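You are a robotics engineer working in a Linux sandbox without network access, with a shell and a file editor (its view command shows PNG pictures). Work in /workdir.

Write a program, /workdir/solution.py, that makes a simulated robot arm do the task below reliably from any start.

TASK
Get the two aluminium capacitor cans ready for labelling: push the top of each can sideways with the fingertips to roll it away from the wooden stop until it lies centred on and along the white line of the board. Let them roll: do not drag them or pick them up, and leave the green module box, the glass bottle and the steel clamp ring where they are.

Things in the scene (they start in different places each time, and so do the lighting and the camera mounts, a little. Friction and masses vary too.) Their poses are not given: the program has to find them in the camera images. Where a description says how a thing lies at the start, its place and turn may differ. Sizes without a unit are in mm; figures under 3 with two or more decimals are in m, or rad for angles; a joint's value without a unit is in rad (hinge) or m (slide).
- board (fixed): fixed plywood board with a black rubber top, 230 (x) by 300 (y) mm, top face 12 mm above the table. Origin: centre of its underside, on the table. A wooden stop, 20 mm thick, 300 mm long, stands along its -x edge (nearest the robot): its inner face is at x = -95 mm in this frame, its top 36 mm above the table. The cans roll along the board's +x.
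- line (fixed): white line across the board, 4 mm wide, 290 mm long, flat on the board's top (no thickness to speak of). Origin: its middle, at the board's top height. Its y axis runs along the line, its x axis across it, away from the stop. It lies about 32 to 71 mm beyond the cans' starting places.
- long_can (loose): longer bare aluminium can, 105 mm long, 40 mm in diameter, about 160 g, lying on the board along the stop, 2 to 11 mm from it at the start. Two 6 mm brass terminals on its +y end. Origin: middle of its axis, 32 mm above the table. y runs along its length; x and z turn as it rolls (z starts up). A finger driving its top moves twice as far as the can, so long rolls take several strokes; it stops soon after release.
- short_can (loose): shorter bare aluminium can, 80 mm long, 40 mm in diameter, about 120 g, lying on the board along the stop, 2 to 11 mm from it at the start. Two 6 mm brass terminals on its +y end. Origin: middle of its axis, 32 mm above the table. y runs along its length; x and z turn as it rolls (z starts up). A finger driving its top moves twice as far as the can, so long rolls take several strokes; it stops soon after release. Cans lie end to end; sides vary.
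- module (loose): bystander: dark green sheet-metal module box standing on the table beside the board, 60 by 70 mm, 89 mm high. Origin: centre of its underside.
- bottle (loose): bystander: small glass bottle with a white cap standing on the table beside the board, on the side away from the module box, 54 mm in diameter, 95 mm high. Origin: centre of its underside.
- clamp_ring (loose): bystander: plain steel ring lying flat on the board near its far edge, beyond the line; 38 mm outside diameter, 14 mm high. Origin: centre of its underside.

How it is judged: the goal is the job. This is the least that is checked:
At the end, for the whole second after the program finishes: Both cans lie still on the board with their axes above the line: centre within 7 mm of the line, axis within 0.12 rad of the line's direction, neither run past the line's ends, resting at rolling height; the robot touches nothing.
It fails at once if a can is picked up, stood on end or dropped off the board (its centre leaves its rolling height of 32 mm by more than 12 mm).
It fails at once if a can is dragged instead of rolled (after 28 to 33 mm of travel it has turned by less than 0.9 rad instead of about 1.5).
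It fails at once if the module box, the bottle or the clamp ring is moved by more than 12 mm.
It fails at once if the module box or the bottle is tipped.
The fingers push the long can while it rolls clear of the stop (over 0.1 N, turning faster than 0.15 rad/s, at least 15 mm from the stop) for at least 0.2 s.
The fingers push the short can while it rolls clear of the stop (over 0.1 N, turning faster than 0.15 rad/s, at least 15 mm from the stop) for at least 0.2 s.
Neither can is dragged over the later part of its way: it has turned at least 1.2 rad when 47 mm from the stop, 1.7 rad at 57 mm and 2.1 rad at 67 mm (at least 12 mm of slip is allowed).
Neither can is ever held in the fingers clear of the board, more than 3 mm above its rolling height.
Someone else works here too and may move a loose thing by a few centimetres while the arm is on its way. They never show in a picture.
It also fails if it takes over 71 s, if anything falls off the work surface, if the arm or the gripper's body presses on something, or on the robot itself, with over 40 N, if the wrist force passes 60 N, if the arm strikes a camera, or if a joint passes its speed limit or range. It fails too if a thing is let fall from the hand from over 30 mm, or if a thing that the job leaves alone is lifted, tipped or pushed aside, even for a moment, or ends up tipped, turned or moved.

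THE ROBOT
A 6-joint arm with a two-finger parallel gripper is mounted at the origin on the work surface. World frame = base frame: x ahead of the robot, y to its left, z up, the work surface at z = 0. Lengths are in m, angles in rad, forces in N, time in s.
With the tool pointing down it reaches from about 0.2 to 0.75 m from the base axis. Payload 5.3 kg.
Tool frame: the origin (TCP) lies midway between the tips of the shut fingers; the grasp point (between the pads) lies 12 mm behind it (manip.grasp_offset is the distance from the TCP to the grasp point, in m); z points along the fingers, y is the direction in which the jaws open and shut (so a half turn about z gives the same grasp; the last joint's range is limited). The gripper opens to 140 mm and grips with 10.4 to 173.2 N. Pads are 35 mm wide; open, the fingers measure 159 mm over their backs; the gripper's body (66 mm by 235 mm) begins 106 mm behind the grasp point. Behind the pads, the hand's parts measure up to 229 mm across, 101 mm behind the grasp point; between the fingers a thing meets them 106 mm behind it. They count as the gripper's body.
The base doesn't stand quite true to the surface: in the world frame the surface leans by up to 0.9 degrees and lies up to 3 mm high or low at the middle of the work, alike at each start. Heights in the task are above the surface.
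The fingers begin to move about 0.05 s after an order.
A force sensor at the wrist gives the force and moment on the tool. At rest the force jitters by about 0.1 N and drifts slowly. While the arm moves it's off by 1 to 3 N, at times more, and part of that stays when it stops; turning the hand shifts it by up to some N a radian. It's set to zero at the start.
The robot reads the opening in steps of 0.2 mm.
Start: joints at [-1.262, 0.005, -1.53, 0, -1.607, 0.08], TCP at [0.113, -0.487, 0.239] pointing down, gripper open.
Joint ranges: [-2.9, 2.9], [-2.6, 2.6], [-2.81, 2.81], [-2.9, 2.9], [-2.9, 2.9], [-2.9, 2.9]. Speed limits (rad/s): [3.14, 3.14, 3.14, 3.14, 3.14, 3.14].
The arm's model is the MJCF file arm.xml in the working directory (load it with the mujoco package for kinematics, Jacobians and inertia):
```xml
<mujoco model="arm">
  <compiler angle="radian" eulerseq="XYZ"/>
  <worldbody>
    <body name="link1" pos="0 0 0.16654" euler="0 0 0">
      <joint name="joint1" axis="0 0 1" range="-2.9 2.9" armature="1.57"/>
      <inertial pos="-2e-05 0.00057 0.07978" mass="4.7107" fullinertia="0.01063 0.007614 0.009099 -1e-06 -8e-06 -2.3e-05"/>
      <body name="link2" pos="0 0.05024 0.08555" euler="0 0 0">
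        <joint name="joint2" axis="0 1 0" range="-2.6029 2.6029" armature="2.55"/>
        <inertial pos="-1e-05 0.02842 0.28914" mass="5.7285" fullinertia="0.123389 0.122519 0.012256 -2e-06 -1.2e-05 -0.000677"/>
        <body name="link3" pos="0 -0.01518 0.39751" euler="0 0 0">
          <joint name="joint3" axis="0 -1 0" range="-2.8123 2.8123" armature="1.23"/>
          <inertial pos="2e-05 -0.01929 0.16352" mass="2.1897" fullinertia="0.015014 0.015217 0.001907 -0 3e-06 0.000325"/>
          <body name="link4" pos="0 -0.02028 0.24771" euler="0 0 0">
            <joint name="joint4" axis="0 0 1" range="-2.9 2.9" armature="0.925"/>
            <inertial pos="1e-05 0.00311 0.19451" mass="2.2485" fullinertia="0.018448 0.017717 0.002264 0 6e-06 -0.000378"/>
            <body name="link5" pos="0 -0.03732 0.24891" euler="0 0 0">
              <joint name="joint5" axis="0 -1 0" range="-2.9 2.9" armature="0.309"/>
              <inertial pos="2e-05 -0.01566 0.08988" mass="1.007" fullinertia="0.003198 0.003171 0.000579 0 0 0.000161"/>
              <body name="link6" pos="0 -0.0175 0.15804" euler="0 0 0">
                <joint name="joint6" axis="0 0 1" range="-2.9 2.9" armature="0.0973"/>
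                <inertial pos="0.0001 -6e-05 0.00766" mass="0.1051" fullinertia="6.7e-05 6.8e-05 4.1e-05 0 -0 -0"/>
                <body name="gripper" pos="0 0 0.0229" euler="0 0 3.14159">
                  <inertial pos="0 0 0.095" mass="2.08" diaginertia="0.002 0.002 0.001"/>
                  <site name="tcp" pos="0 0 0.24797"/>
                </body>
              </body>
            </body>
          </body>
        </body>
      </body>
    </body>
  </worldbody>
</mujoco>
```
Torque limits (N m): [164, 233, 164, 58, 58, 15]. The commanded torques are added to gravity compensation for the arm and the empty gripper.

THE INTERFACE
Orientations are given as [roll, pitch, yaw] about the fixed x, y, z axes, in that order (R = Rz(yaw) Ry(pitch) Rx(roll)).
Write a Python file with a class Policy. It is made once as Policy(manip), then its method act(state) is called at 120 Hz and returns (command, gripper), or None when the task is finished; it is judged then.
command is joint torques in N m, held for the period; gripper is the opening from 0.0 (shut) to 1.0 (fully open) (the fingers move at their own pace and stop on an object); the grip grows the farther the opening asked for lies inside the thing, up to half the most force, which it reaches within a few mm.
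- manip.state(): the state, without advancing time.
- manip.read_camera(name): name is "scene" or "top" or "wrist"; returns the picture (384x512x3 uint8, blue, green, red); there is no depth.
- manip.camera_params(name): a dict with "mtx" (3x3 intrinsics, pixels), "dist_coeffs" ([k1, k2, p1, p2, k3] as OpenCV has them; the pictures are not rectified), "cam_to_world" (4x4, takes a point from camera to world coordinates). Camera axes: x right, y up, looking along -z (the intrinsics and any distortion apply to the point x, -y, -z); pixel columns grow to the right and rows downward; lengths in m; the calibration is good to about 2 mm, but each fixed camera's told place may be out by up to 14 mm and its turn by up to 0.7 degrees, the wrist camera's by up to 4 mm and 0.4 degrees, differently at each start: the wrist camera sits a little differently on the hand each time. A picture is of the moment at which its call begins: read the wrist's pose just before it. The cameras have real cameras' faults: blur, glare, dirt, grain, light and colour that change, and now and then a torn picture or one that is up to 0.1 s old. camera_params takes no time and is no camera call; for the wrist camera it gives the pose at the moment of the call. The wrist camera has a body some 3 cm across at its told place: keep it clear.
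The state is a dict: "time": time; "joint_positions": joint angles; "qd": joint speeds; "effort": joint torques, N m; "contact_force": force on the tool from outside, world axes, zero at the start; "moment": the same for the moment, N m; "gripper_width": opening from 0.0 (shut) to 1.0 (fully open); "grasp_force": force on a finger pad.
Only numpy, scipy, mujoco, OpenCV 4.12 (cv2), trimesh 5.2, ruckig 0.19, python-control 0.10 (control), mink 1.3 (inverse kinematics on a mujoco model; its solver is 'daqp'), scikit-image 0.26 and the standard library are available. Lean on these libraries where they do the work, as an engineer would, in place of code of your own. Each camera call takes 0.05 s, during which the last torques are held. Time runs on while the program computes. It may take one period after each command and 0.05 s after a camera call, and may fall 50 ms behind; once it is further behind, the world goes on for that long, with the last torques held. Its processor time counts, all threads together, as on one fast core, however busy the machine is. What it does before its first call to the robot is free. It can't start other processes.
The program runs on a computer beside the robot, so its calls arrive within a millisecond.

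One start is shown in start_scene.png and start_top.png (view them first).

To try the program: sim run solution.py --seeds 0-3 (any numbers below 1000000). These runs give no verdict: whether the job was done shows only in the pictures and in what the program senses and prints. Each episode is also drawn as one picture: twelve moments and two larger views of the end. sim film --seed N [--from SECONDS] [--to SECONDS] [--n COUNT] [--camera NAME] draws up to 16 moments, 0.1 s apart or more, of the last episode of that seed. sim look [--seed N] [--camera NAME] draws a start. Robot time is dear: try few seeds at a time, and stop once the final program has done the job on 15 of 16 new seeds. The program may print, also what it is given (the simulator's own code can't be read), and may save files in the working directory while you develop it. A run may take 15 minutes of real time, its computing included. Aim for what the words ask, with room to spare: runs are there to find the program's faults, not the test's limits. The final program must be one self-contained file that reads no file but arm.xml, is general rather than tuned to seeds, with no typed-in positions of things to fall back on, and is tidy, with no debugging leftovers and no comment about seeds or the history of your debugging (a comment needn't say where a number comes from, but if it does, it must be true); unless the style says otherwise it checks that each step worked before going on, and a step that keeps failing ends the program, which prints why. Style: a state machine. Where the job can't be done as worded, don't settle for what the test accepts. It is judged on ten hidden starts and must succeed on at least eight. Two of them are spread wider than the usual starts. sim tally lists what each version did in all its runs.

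View /workdir/start_scene.png

View /workdir/start_top.png

```bash
cd /workdir; ls -la; cat arm.xml; sim --help; nproc; which python python3
```

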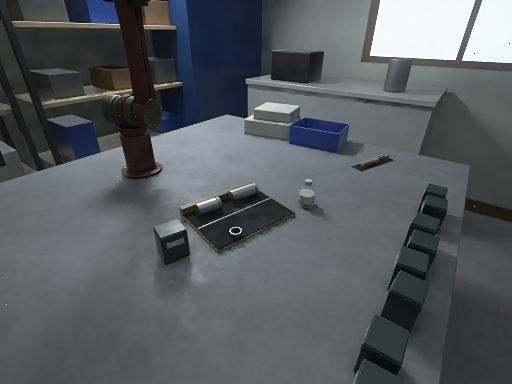

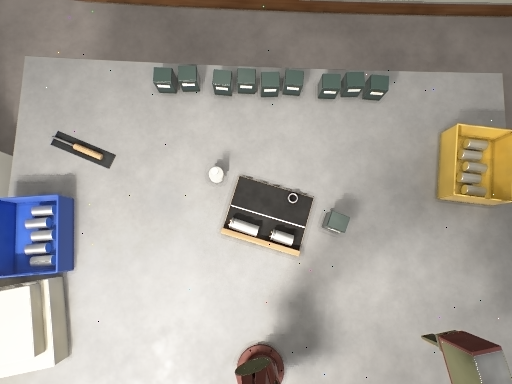

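```text
total 396
drwxr-xr-x  3 agent agent   4096 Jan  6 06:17 .
drwxr-xr-x 23 root  root    4096 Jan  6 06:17 ..
-rw-r--r--  1 agent agent   2087 Jan  1  1970 arm.xml
drwxr-xr-x  2 agent agent   4096 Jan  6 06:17 pics
-rw-r--r--  1 agent agent 185038 Jan  1  1970 start_scene.png
-rw-r--r--  1 agent agent 198211 Jan  1  1970 start_top.png
<mujoco model="arm">
  <compiler angle="radian" eulerseq="XYZ"/>
  <worldbody>
    <body name="link1" pos="0 0 0.16654" euler="0 0 0">
      <joint name="joint1" axis="0 0 1" range="-2.9 2.9" armature="1.57"/>
      <inertial pos="-2e-05 0.00057 0.07978" mass="4.7107" fullinertia="0.01063 0.007614 0.009099 -1e-06 -8e-06 -2.3e-05"/>
      <body name="link2" pos="0 0.05024 0.08555" euler="0 0 0">
        <joint name="joint2" axis="0 1 0" range="-2.6029 2.6029" armature="2.55"/>
        <inertial pos="-1e-05 0.02842 0.28914" mass="5.7285" fullinertia="0.123389 0.122519 0.012256 -2e-06 -1.2e-05 -0.000677"/>
        <body name="link3" pos="0 -0.01518 0.39751" euler="0 0 0">
          <joint name="joint3" axis="0 -1 0" range="-2.8123 2.8123" armature="1.23"/>
          <inertial pos="2e-05 -0.01929 0.16352" mass="2.1897" fullinertia="0.015014 0.015217 0.001907 -0 3e-06 0.000325"/>
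          <body name="link4" pos="0 -0.02028 0.24771" euler="0 0 0">
            <joint name="joint4" axis="0 0 1" range="-2.9 2.9" armature="0.925"/>
            <inertial pos="1e-05 0.00311 0.19451" mass="2.2485" fullinertia="0.018448 0.017717 0.002264 0 6e-06 -0.000378"/>
            <body name="link5" pos="0 -0.03732 0.24891" euler="0 0 0">
              <joint name="joint5" axis="0 -1 0" range="-2.9 2.9" armature="0.309"/>
              <inertial pos="2e-05 -0.01566 0.08988" mass="1.007" fullinertia="0.003198 0.003171 0.000579 0 0 0.000161"/>
              <body name="link6" pos="0 -0.0175 0.15804" euler="0 0 0">
                <joint name="joint6" axis="0 0 1" range="-2.9 2.9" armature="0.0973"/>
                <inertial pos="0.0001 -6e-05 0.00766" mass="0.1051" fullinertia="6.7e-05 6.8e-05 4.1e-05 0 -0 -0"/>
                <body name="gripper" pos="0 0 0.0229" euler="0 0 3.14159">
                  <inertial pos="0 0 0.095" mass="2.08" diaginertia="0.002 0.002 0.001"/>
                  <site name="tcp" pos="0 0 0.24797"/>
                </body>
              </body>
            </body>
          </body>
        </body>
      </body>
    </body>
  </worldbody>
</mujoco>usage: sim [-h] {run,look,film,tally} ...

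positional arguments:
  {run,look,film,tally}

options:
  -h, --help            show this help message and exit
4
/bin/python
/bin/python3
```

```bash
cd /workdir; sim run --help; sim look --help; sim film --help; sim tally; ls pics; python -c "import mujoco,cv2,matplotlib;print(mujoco.__version__)"
```

```bash
cd /workdir; for s in 0 1 2 3 4 5; do sim look --seed $s --camera top; done; sim look --seed 0 --camera wrist; ls pics
```

```text
usage: sim run [-h] [--seeds SEEDS] [--film] program

positional arguments:
  program

options:
  -h, --help     show this help message and exit
  --seeds SEEDS
  --film
usage: sim look [-h] [--seed SEED] [--camera CAMERA]

options:
  -h, --help       show this help message and exit
  --seed SEED
  --camera CAMERA
usage: sim film [-h] [--seed SEED] [--from START] [--to STOP] [--n N]
                [--camera CAMERA]

options:
  -h, --help       show this help message and exit
  --seed SEED
  --from START
  --to STOP
  --n N
  --camera CAMERA
no runs yet
3.10.0
```

```text
picture: /workdir/pics/look_1.png
picture: /workdir/pics/look_2.png
picture: /workdir/pics/look_3.png
picture: /workdir/pics/look_4.png
picture: /workdir/pics/look_5.png
picture: /workdir/pics/look_6.png
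picture: /workdir/pics/look_7.png
look_1.png
look_2.png
look_3.png
look_4.png
look_5.png
look_6.png
look_7.png
```

```bash
cd /workdir; python -c "
import cv2,numpy as np
ims=[cv2.imread(f'pics/look_{i}.png') for i in range(1,8)]
print([i.shape for i in ims])
c=[cv2.resize(i[110:310,150:390],None,fx=2.5,fy=2.5,interpolation=cv2.INTER_CUBIC) for i in ims[:6]]
cv2.imwrite('pics/m.png',np.vstack([np.hstack(c[:3]),np.hstack(c[3:])]))
"
```

View /workdir/pics/m.png

View /workdir/pics/look_7.png

```text
[(384, 512, 3), (384, 512, 3), (384, 512, 3), (384, 512, 3), (384, 512, 3), (384, 512, 3), (384, 512, 3)]
```

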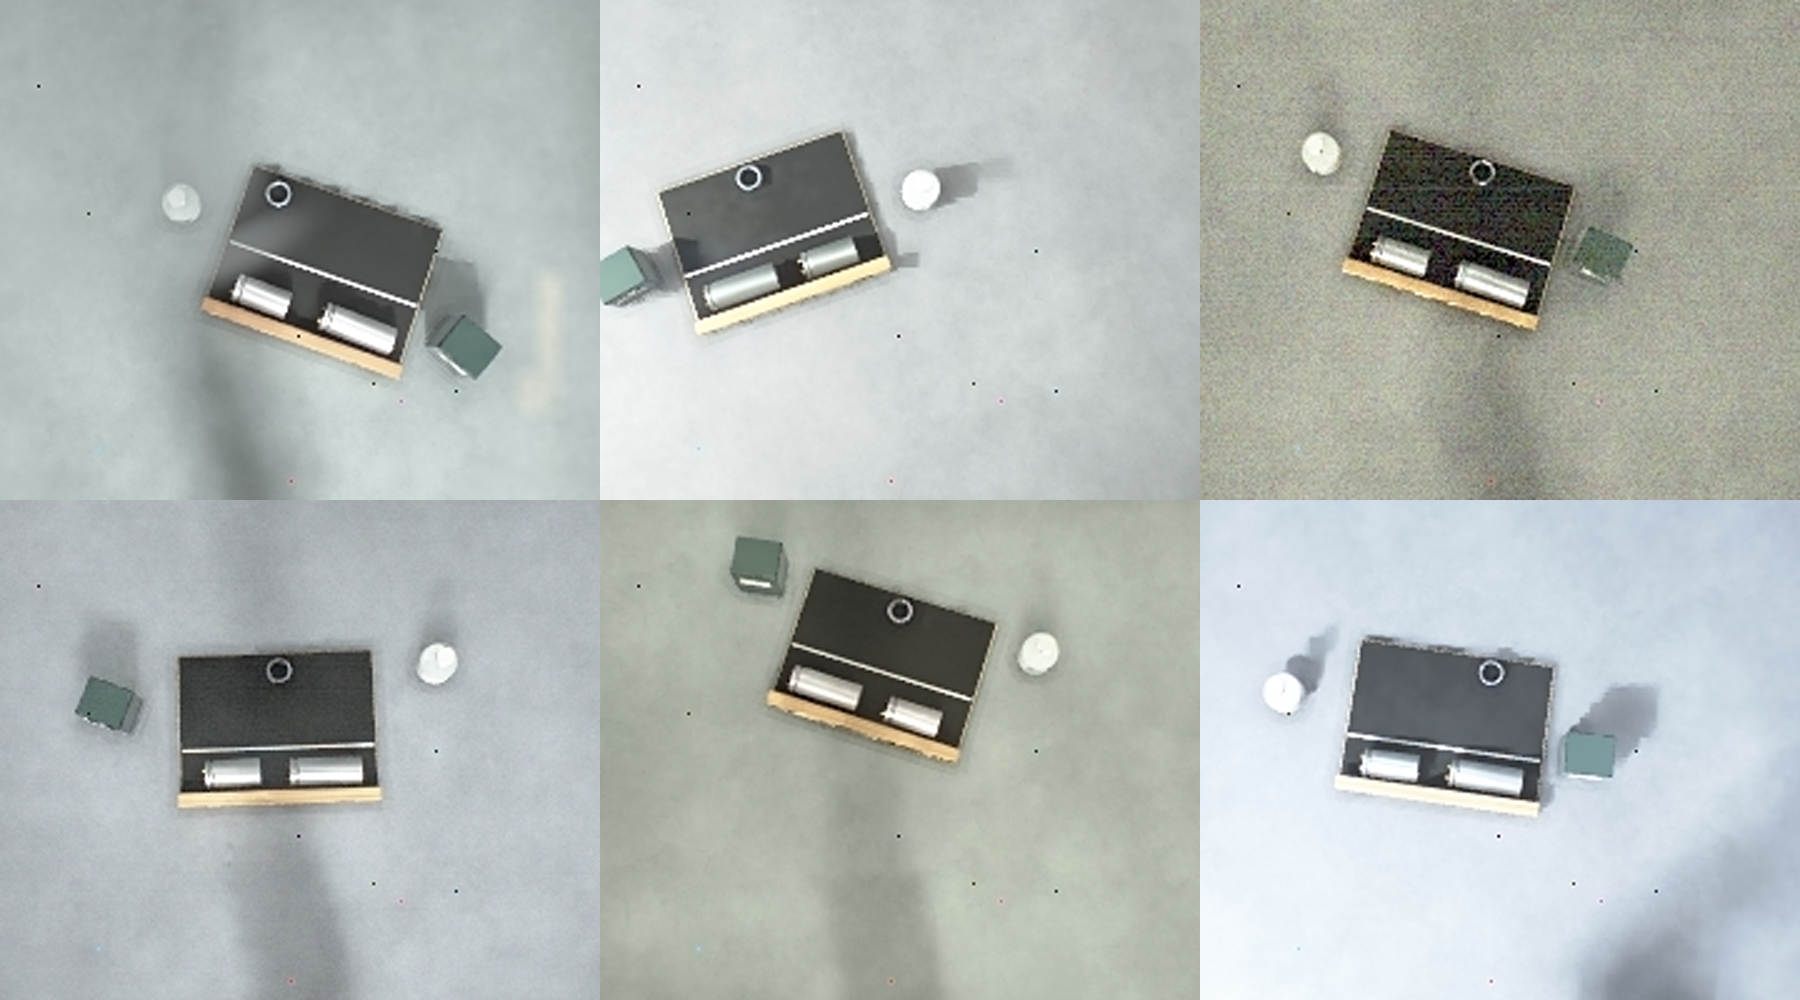

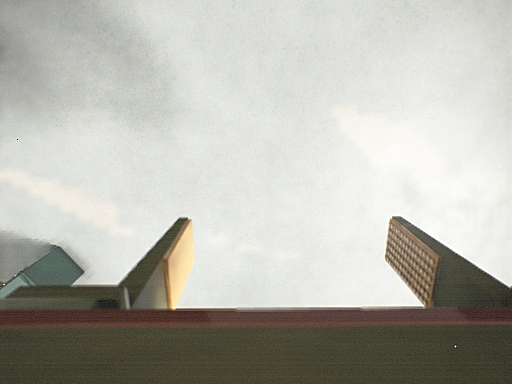

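```bash
mkdir -p /workdir/dev /workdir/data; cd /workdir; cat > dev/probe1.py <<'EOF'
import numpy as np, mujoco, cv2, pickle
from scipy.spatial.transform import Rotation as Rot
np.set_printoptions(precision=4,suppress=True,linewidth=160)
class Policy:
    def __init__(s,manip):
        s.manip=manip
        s.m=mujoco.MjModel.from_xml_path('arm.xml'); s.d=mujoco.MjData(s.m)
        s.gen=None; s.I=np.zeros(6); s.log=[]; s.shots=[]; s.g=1.0
    def fk(s,q):
        s.d.qpos[:]=q; mujoco.mj_kinematics(s.m,s.d); mujoco.mj_comPos(s.m,s.d)
        J=np.zeros((6,6)); mujoco.mj_jacSite(s.m,s.d,J[:3],J[3:],0)
        return s.d.site_xpos[0].copy(), s.d.site_xmat[0].reshape(3,3).copy(), J
    def ik(s,p,R,q):
        q=q.copy()
        for i in range(100):
            p0,R0,J=s.fk(q); e=np.r_[p-p0,Rot.from_matrix(R@R0.T).as_rotvec()]
            if np.abs(e).max()<1e-7: break
            dq=np.linalg.solve(J,e); q+=dq*min(1,0.2/np.abs(dq).max())
        return q
    def move(s,q1,T):
        q0=s.q.copy(); n=int(T*120)
        for i in range(1,n+1):
            u=i/n; s.q=q0+(q1-q0)*(10*u**3-15*u**4+6*u**5); s.v=(q1-q0)*(30*u**2-60*u**3+30*u**4)/T; s.a=(q1-q0)*(60*u-180*u**2+120*u**3)/T**2
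            yield
        for i in range(60): yield
    def shot(s,name):
        st=s.manip.state(); cp=s.manip.camera_params(name); im=s.manip.read_camera(name)
        s.shots.append((name,st,cp,im)); return cp
    def run(s):
        p,R,_=s.fk(s.q); print(p,R,s.manip.grasp_offset, s.st)
        for n in ['top','scene','wrist']:
            cp=s.shot(n); print(n,cp); yield
        T=np.eye(4);T[:3,:3]=R;T[:3,3]=p; print('cam in tool',np.linalg.inv(T)@cp['cam_to_world'])
        s.g=0.3
        for (x,y,z,yaw) in [(0.42,0,0.25,0),(0.42,0,0.15,0),(0.42,0,0.15,np.pi)]:
            Rd=Rot.from_euler('xyz',[np.pi,0,yaw]).as_matrix()
            qq=s.q.copy(); qq[0]=0; 
            q1=s.ik(np.array([x,y,z]),Rd,qq); print(q1)
            if np.abs(q1).max()>2.8: continue
            yield from s.move(q1,2.2)
            print('err',s.q-s.st['joint_positions'],s.st['contact_force'])
            for n in ['wrist','top','scene']:
                s.shot(n); yield
        pickle.dump((s.log,s.shots),open('data/p1.pkl','wb'))
    def act(s,st):
        s.st=st; q=np.array(st['joint_positions']); qd=np.array(st['qd'])
        if s.gen is None: s.q=q.copy(); s.v=np.zeros(6); s.a=np.zeros(6); s.gen=s.run()
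        try: next(s.gen)
        except StopIteration: return None
        s.d.qpos[:]=q; s.d.qvel[:]=qd; mujoco.mj_forward(s.m,s.d); M=np.zeros((6,6)); mujoco.mj_fullM(s.m,s.d,M) if False else None
        for i in range(6):
            e=np.zeros(6); e[i]=1; r=np.zeros(6); mujoco.mj_mulM(s.m,s.d,r,e); M[:,i]=r
        w=25
        e=s.q-q; s.I+=e/120
        tau=M@(s.a+w*w*e+2*0.9*w*(s.v-qd)+w**3*0.15*s.I)
        s.log.append((st['time'],q,qd,s.q.copy(),s.v.copy(),s.a.copy(),tau,np.array(st['effort']),np.array(st['contact_force']),st['gripper_width']))
        return tau,s.g
EOF
sim run dev/probe1.py --seeds 0
```

```text
seed 0: ran (7.23 s)
  peaks (forces smoothed over 0.04 s; joint_speed as a share of its limit): {'wrist_N': 2.06, 'joint_speed': 0.37}
  printed:
    [ 0.1134 -0.4867  0.2381] [[ 0.2268 -0.9739 -0.0001]
     [-0.9739 -0.2268  0.0009]
     [-0.0009 -0.0001 -1.    ]] 0.0115 {'time': 0.0, 'joint_positions': array([-1.2618,  0.0056, -1.5302,  0.0002, -1.6067,  0.0802]), 'qd': array([ 0.0007, -0.0004, -0.0014, -0.0006, -0.0011, -0.    ]), 'effort': array([ -0.1593, -28.565 ,  28.3368,  -1.7401,  -0.0457,   0.023 ]), 'contact_force': array([0., 0., 0.]), 'moment': array([-0.    , -0.0005,  0.0003]), 'grasp_force': 0.0, 'gripper_width': 0.9997647897362794}
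    top {'mtx': array([[317.2 ,   0.  , 256.7 ],
           [  0.  , 317.2 , 200.22],
           [  0.  ,   0.  ,   1.  ]]), 'dist_coeffs': array([0.0362, 0.    , 0.    , 0.    , 0.    ]), 'cam_to_world': array([[-0.013 ,  0.9919, -0.1262,  0.4518],
           [-0.9999, -0.0127,  0.0038,  0.0292],
           [ 0.0022,  0.1262,  0.992 ,  1.186 ],
           [ 0.    ,  0.    ,  0.    ,  1.    ]])}
    scene {'mtx': array([[278.9333,   0.    , 255.7667],
           [  0.    , 278.9333, 191.7667],
           [  0.    ,   0.    ,   1.    ]]), 'dist_coeffs': array([0., 0., 0., 0., 0.]), 'cam_to_world': array([[ 0.8184, -0.3176,  0.4789,  1.0236],
           [ 0.5746,  0.4412, -0.6893, -0.601 ],
           [ 0.0076,  0.8393,  0.5436,  0.5581],
           [ 0.    ,  0.    ,  0.    ,  1.    ]])}
    wrist {'mtx': array([[309.424,   0.   , 258.628],
           [  0.   , 309.04 , 194.58 ],
           [  0.   ,   0.   ,   1.   ]]), 'dist_coeffs': array([-0.0549,  0.065 ,  0.0004,  0.0004, -0.0209]), 'cam_to_world': array([[-0.9738,  0.2187,  0.0617,  0.1549],
           [-0.2272, -0.9365, -0.267 , -0.5694],
           [-0.0006, -0.274 ,  0.9617,  0.4463],
           [ 0.    ,  0.    ,  0.    ,  1.    ]])}
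    cam in tool [[ 0.0004  0.962   0.2731  0.0898]
     [ 1.     -0.0005  0.0004 -0.0217]
     [ 0.0005  0.2731 -0.962  -0.2084]
     [ 0.      0.      0.      1.    ]]
    [ 0.0955 -0.1954 -1.6918 -0.     -1.6451  0.0955]
    err [-0.0007  0.0001  0.0002 -0.0001  0.0002 -0.0001] [-3.3682 -1.4864 -0.7508]
    [ 0.0955 -0.1884 -1.8877 -0.     -1.4423  0.0955]
    err [-0.0007  0.0002  0.0002 -0.0002 -0.0002 -0.0001] [-3.2966 -1.5707 -0.5594]
    [ 0.0955 -0.1884 -1.8877  0.     -1.4423  3.2371]
seed 0 drawn, picture: /workdir/pics/film_1_0.png
1 run
```

```bash
cd /workdir; python -c "
import cv2,numpy as np,pickle
log,sh=pickle.load(open('data/p1.pkl','rb'))
print([s[0] for s in sh])
ims=[s[3] for s in sh[3:]]
cv2.imwrite('pics/m.png',cv2.resize(np.vstack([np.hstack(ims[:3]),np.hstack(ims[3:6])]),None,fx=1.25,fy=1.25,interpolation=cv2.INTER_CUBIC))
import matplotlib; matplotlib.use('Agg'); import matplotlib.pyplot as plt
t=np.array([l[0] for l in log]); A=lambda i:np.array([l[i] for l in log])
f,a=plt.subplots(4,1,figsize=(14,12))
a[0].plot(t,A(3)-A(1)); a[1].plot(t,A(6)); a[2].plot(t,A(8)); a[3].plot(t,A(2)); a[0].legend(range(6))
plt.savefig('pics/p.png')
"
```

View /workdir/pics/m.png

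View /workdir/pics/p.png

View /workdir/pics/film_1_0.png

```text
['top', 'scene', 'wrist', 'wrist', 'top', 'scene', 'wrist', 'top', 'scene']
```

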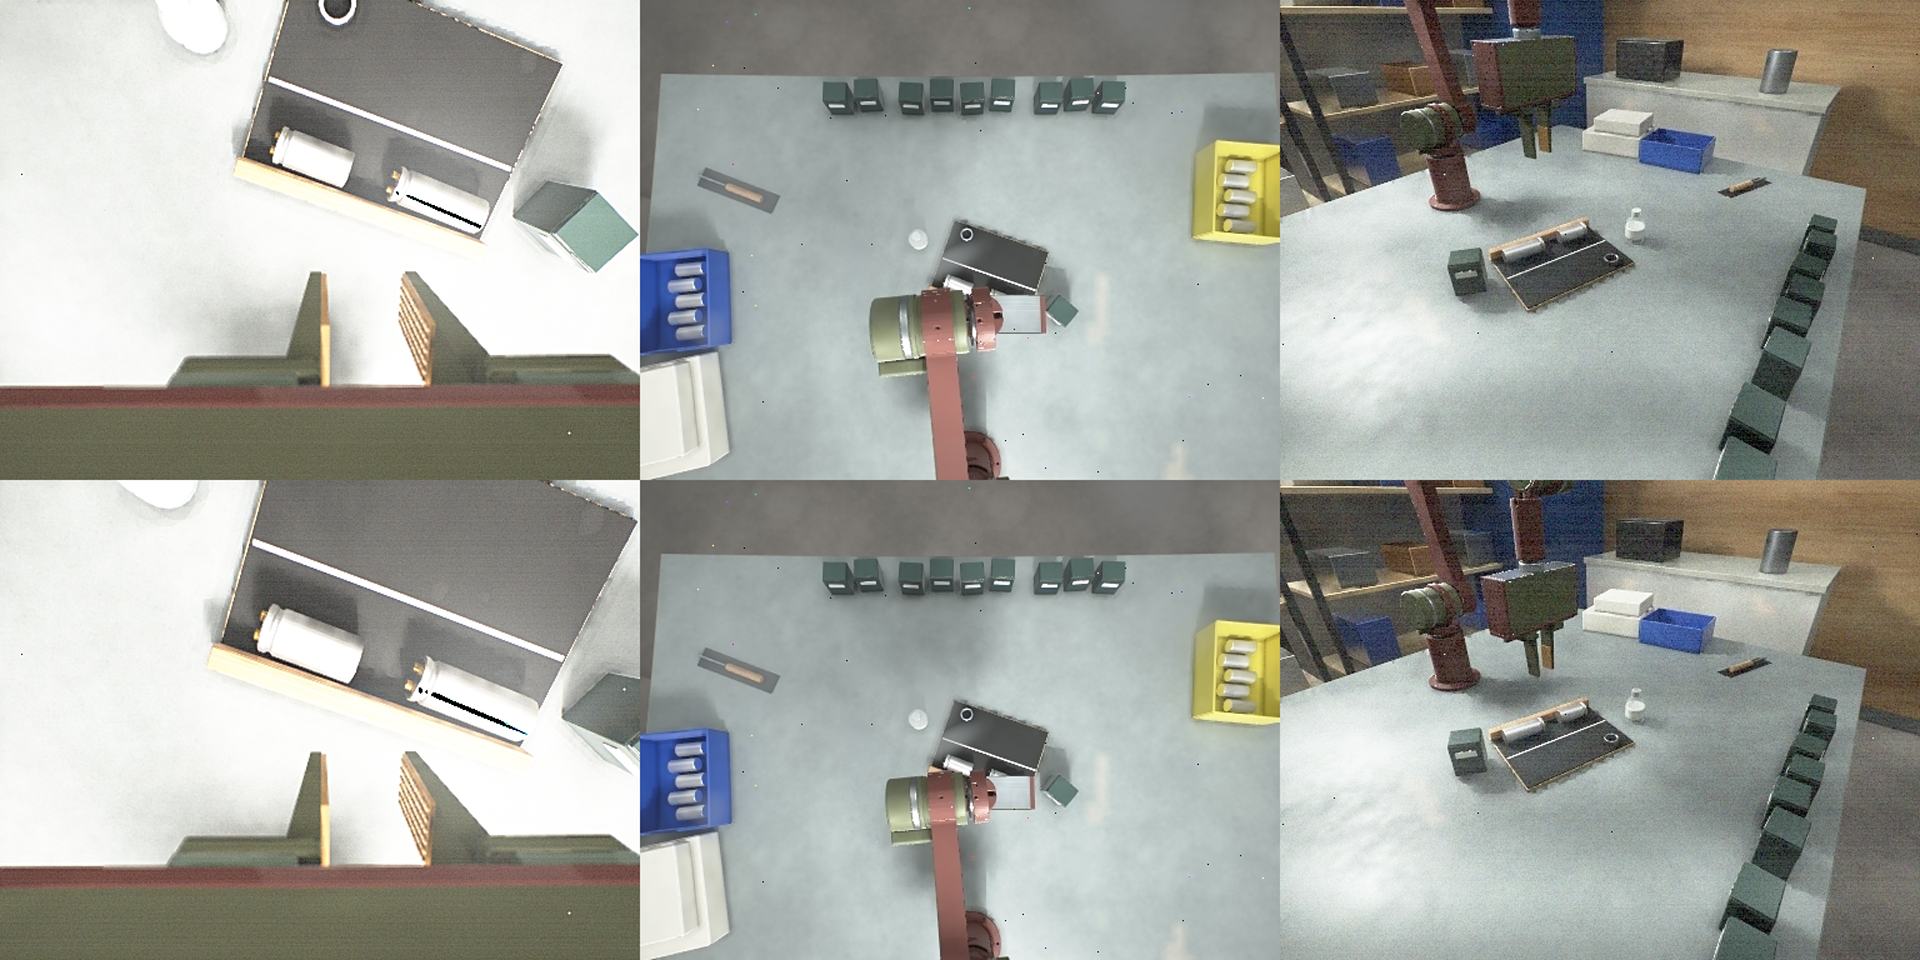

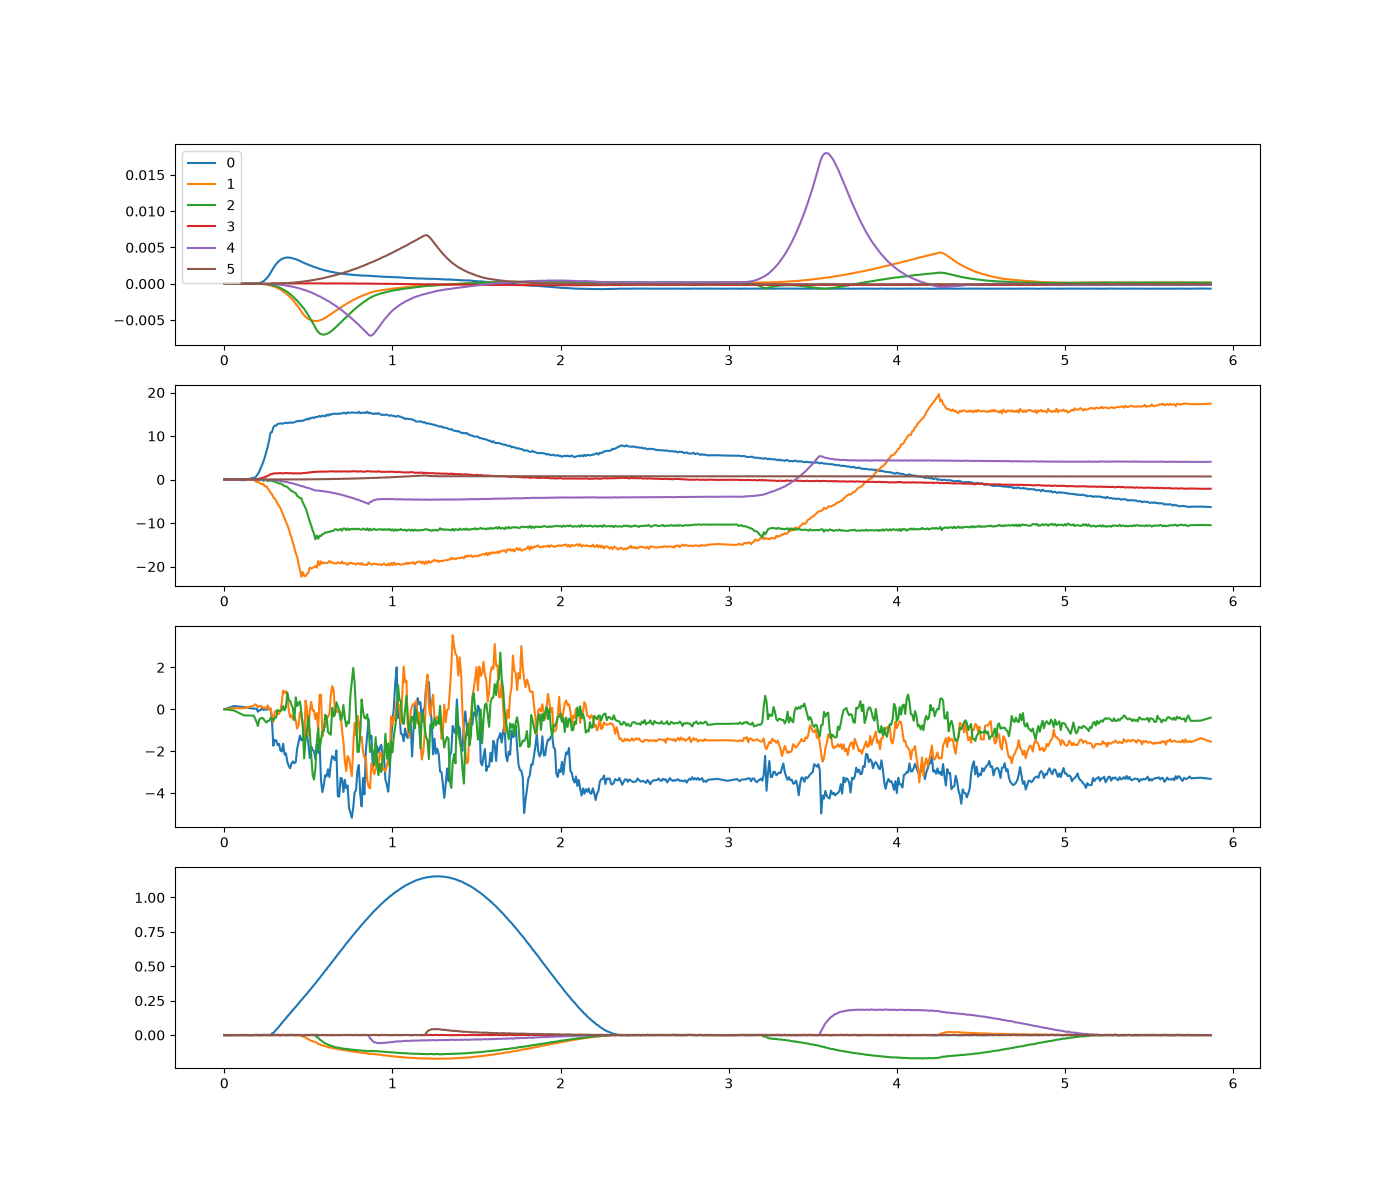

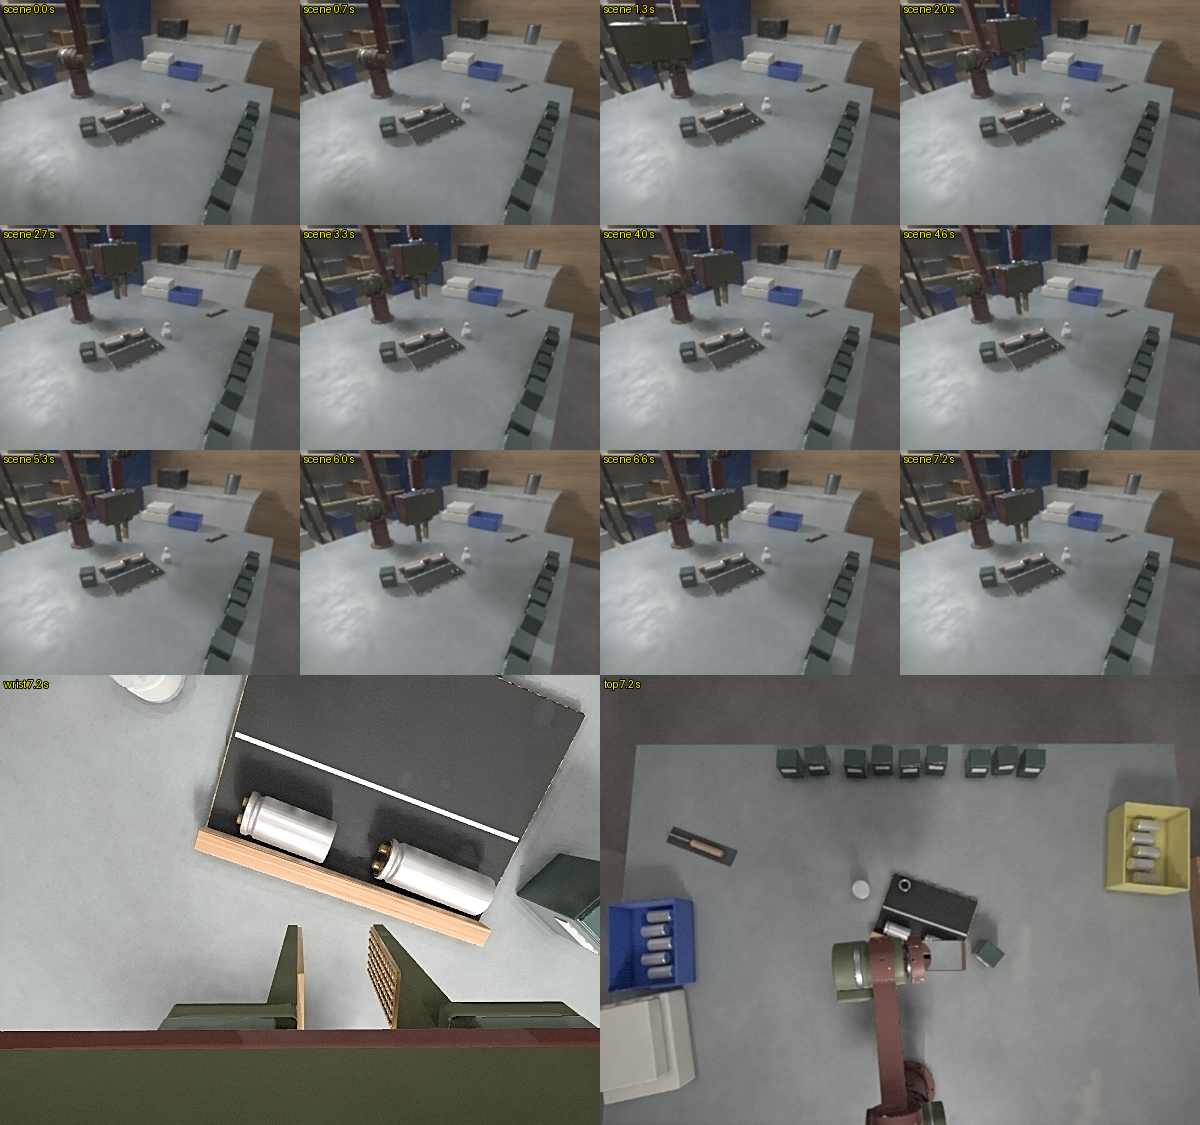

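```bash
cd /workdir; cat > dev/fr.py <<'EOF'
import cv2,numpy as np,pickle,mujoco,sys
from scipy.signal import savgol_filter
log,sh=pickle.load(open('data/p1.pkl','rb'))
import matplotlib; matplotlib.use('Agg'); import matplotlib.pyplot as plt
t=np.array([l[0] for l in log]); A=lambda i:np.array([l[i] for l in log])
q,qd,tau,eff=A(1),A(2),A(6),A(7)
m=mujoco.MjModel.from_xml_path('arm.xml'); d=mujoco.MjData(m); m.opt.gravity[:]=0
qdd=savgol_filter(qd,7,2,deriv=1,delta=1/120,axis=0)
res=[]
for i in range(len(t)):
    d.qpos[:]=q[i]; d.qvel[:]=qd[i]; d.qacc[:]=qdd[i]; mujoco.mj_inverse(m,d); res.append(tau[i]-d.qfrc_inverse)
res=np.array(res)
f,a=plt.subplots(2,3,figsize=(16,10))
for j in range(6): a.flat[j].plot(qd[:,j],res[:,j],'.-',ms=2,lw=.3); a.flat[j].grid()
plt.savefig('pics/p.png')
print('noise q',q[-40:].std(0),'qd',qd[-40:].std(0)); print(np.unique(np.round(np.diff(t),4),return_counts=True))
print(np.diff(q[-12:,0]))
d.qpos[:]=q[-1]; mujoco.mj_forward(m,d); M=np.zeros((6,6))
for i in range(6):
    e=np.zeros(6); e[i]=1; r=np.zeros(6); mujoco.mj_mulM(m,d,r,e); M[:,i]=r
print(M.round(2))
im=sh[6][3]; cv2.imwrite('pics/m.png',np.hstack([cv2.resize(im[200:320,220:400],None,fx=5,fy=5,interpolation=cv2.INTER_CUBIC),cv2.resize(sh[8][3][100:180,170:250],(600,600),interpolation=cv2.INTER_CUBIC)]))
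EOF
python dev/fr.py
```

View /workdir/pics/p.png

View /workdir/pics/m.png

```text
noise q [6.98946889e-06 6.33494256e-06 7.23666280e-06 6.98921794e-06
 7.14907131e-06 5.95471499e-06] qd [0.00064997 0.00062806 0.00072982 0.00063244 0.00068937 0.00068046]
(array([0.0083, 0.0084, 0.0583, 0.0584]), array([432, 216,   5,   3]))
[ 5.88127217e-06 -1.77261230e-05  1.24979754e-05  7.20617056e-06
 -7.87863233e-06 -8.32560554e-06  1.28956776e-05  3.95998909e-06
 -3.40349799e-07 -2.38675976e-05  2.15807778e-05]
[[ 2.56 -0.14  0.03  0.28  0.03 -0.  ]
 [-0.14  4.68 -0.95  0.07  0.05 -0.  ]
 [ 0.03 -0.95  2.81 -0.09  0.22 -0.  ]
 [ 0.28  0.07 -0.09  1.11 -0.    0.  ]
 [ 0.03  0.05  0.22 -0.    0.48 -0.  ]
 [-0.   -0.   -0.    0.   -0.    0.1 ]]
```

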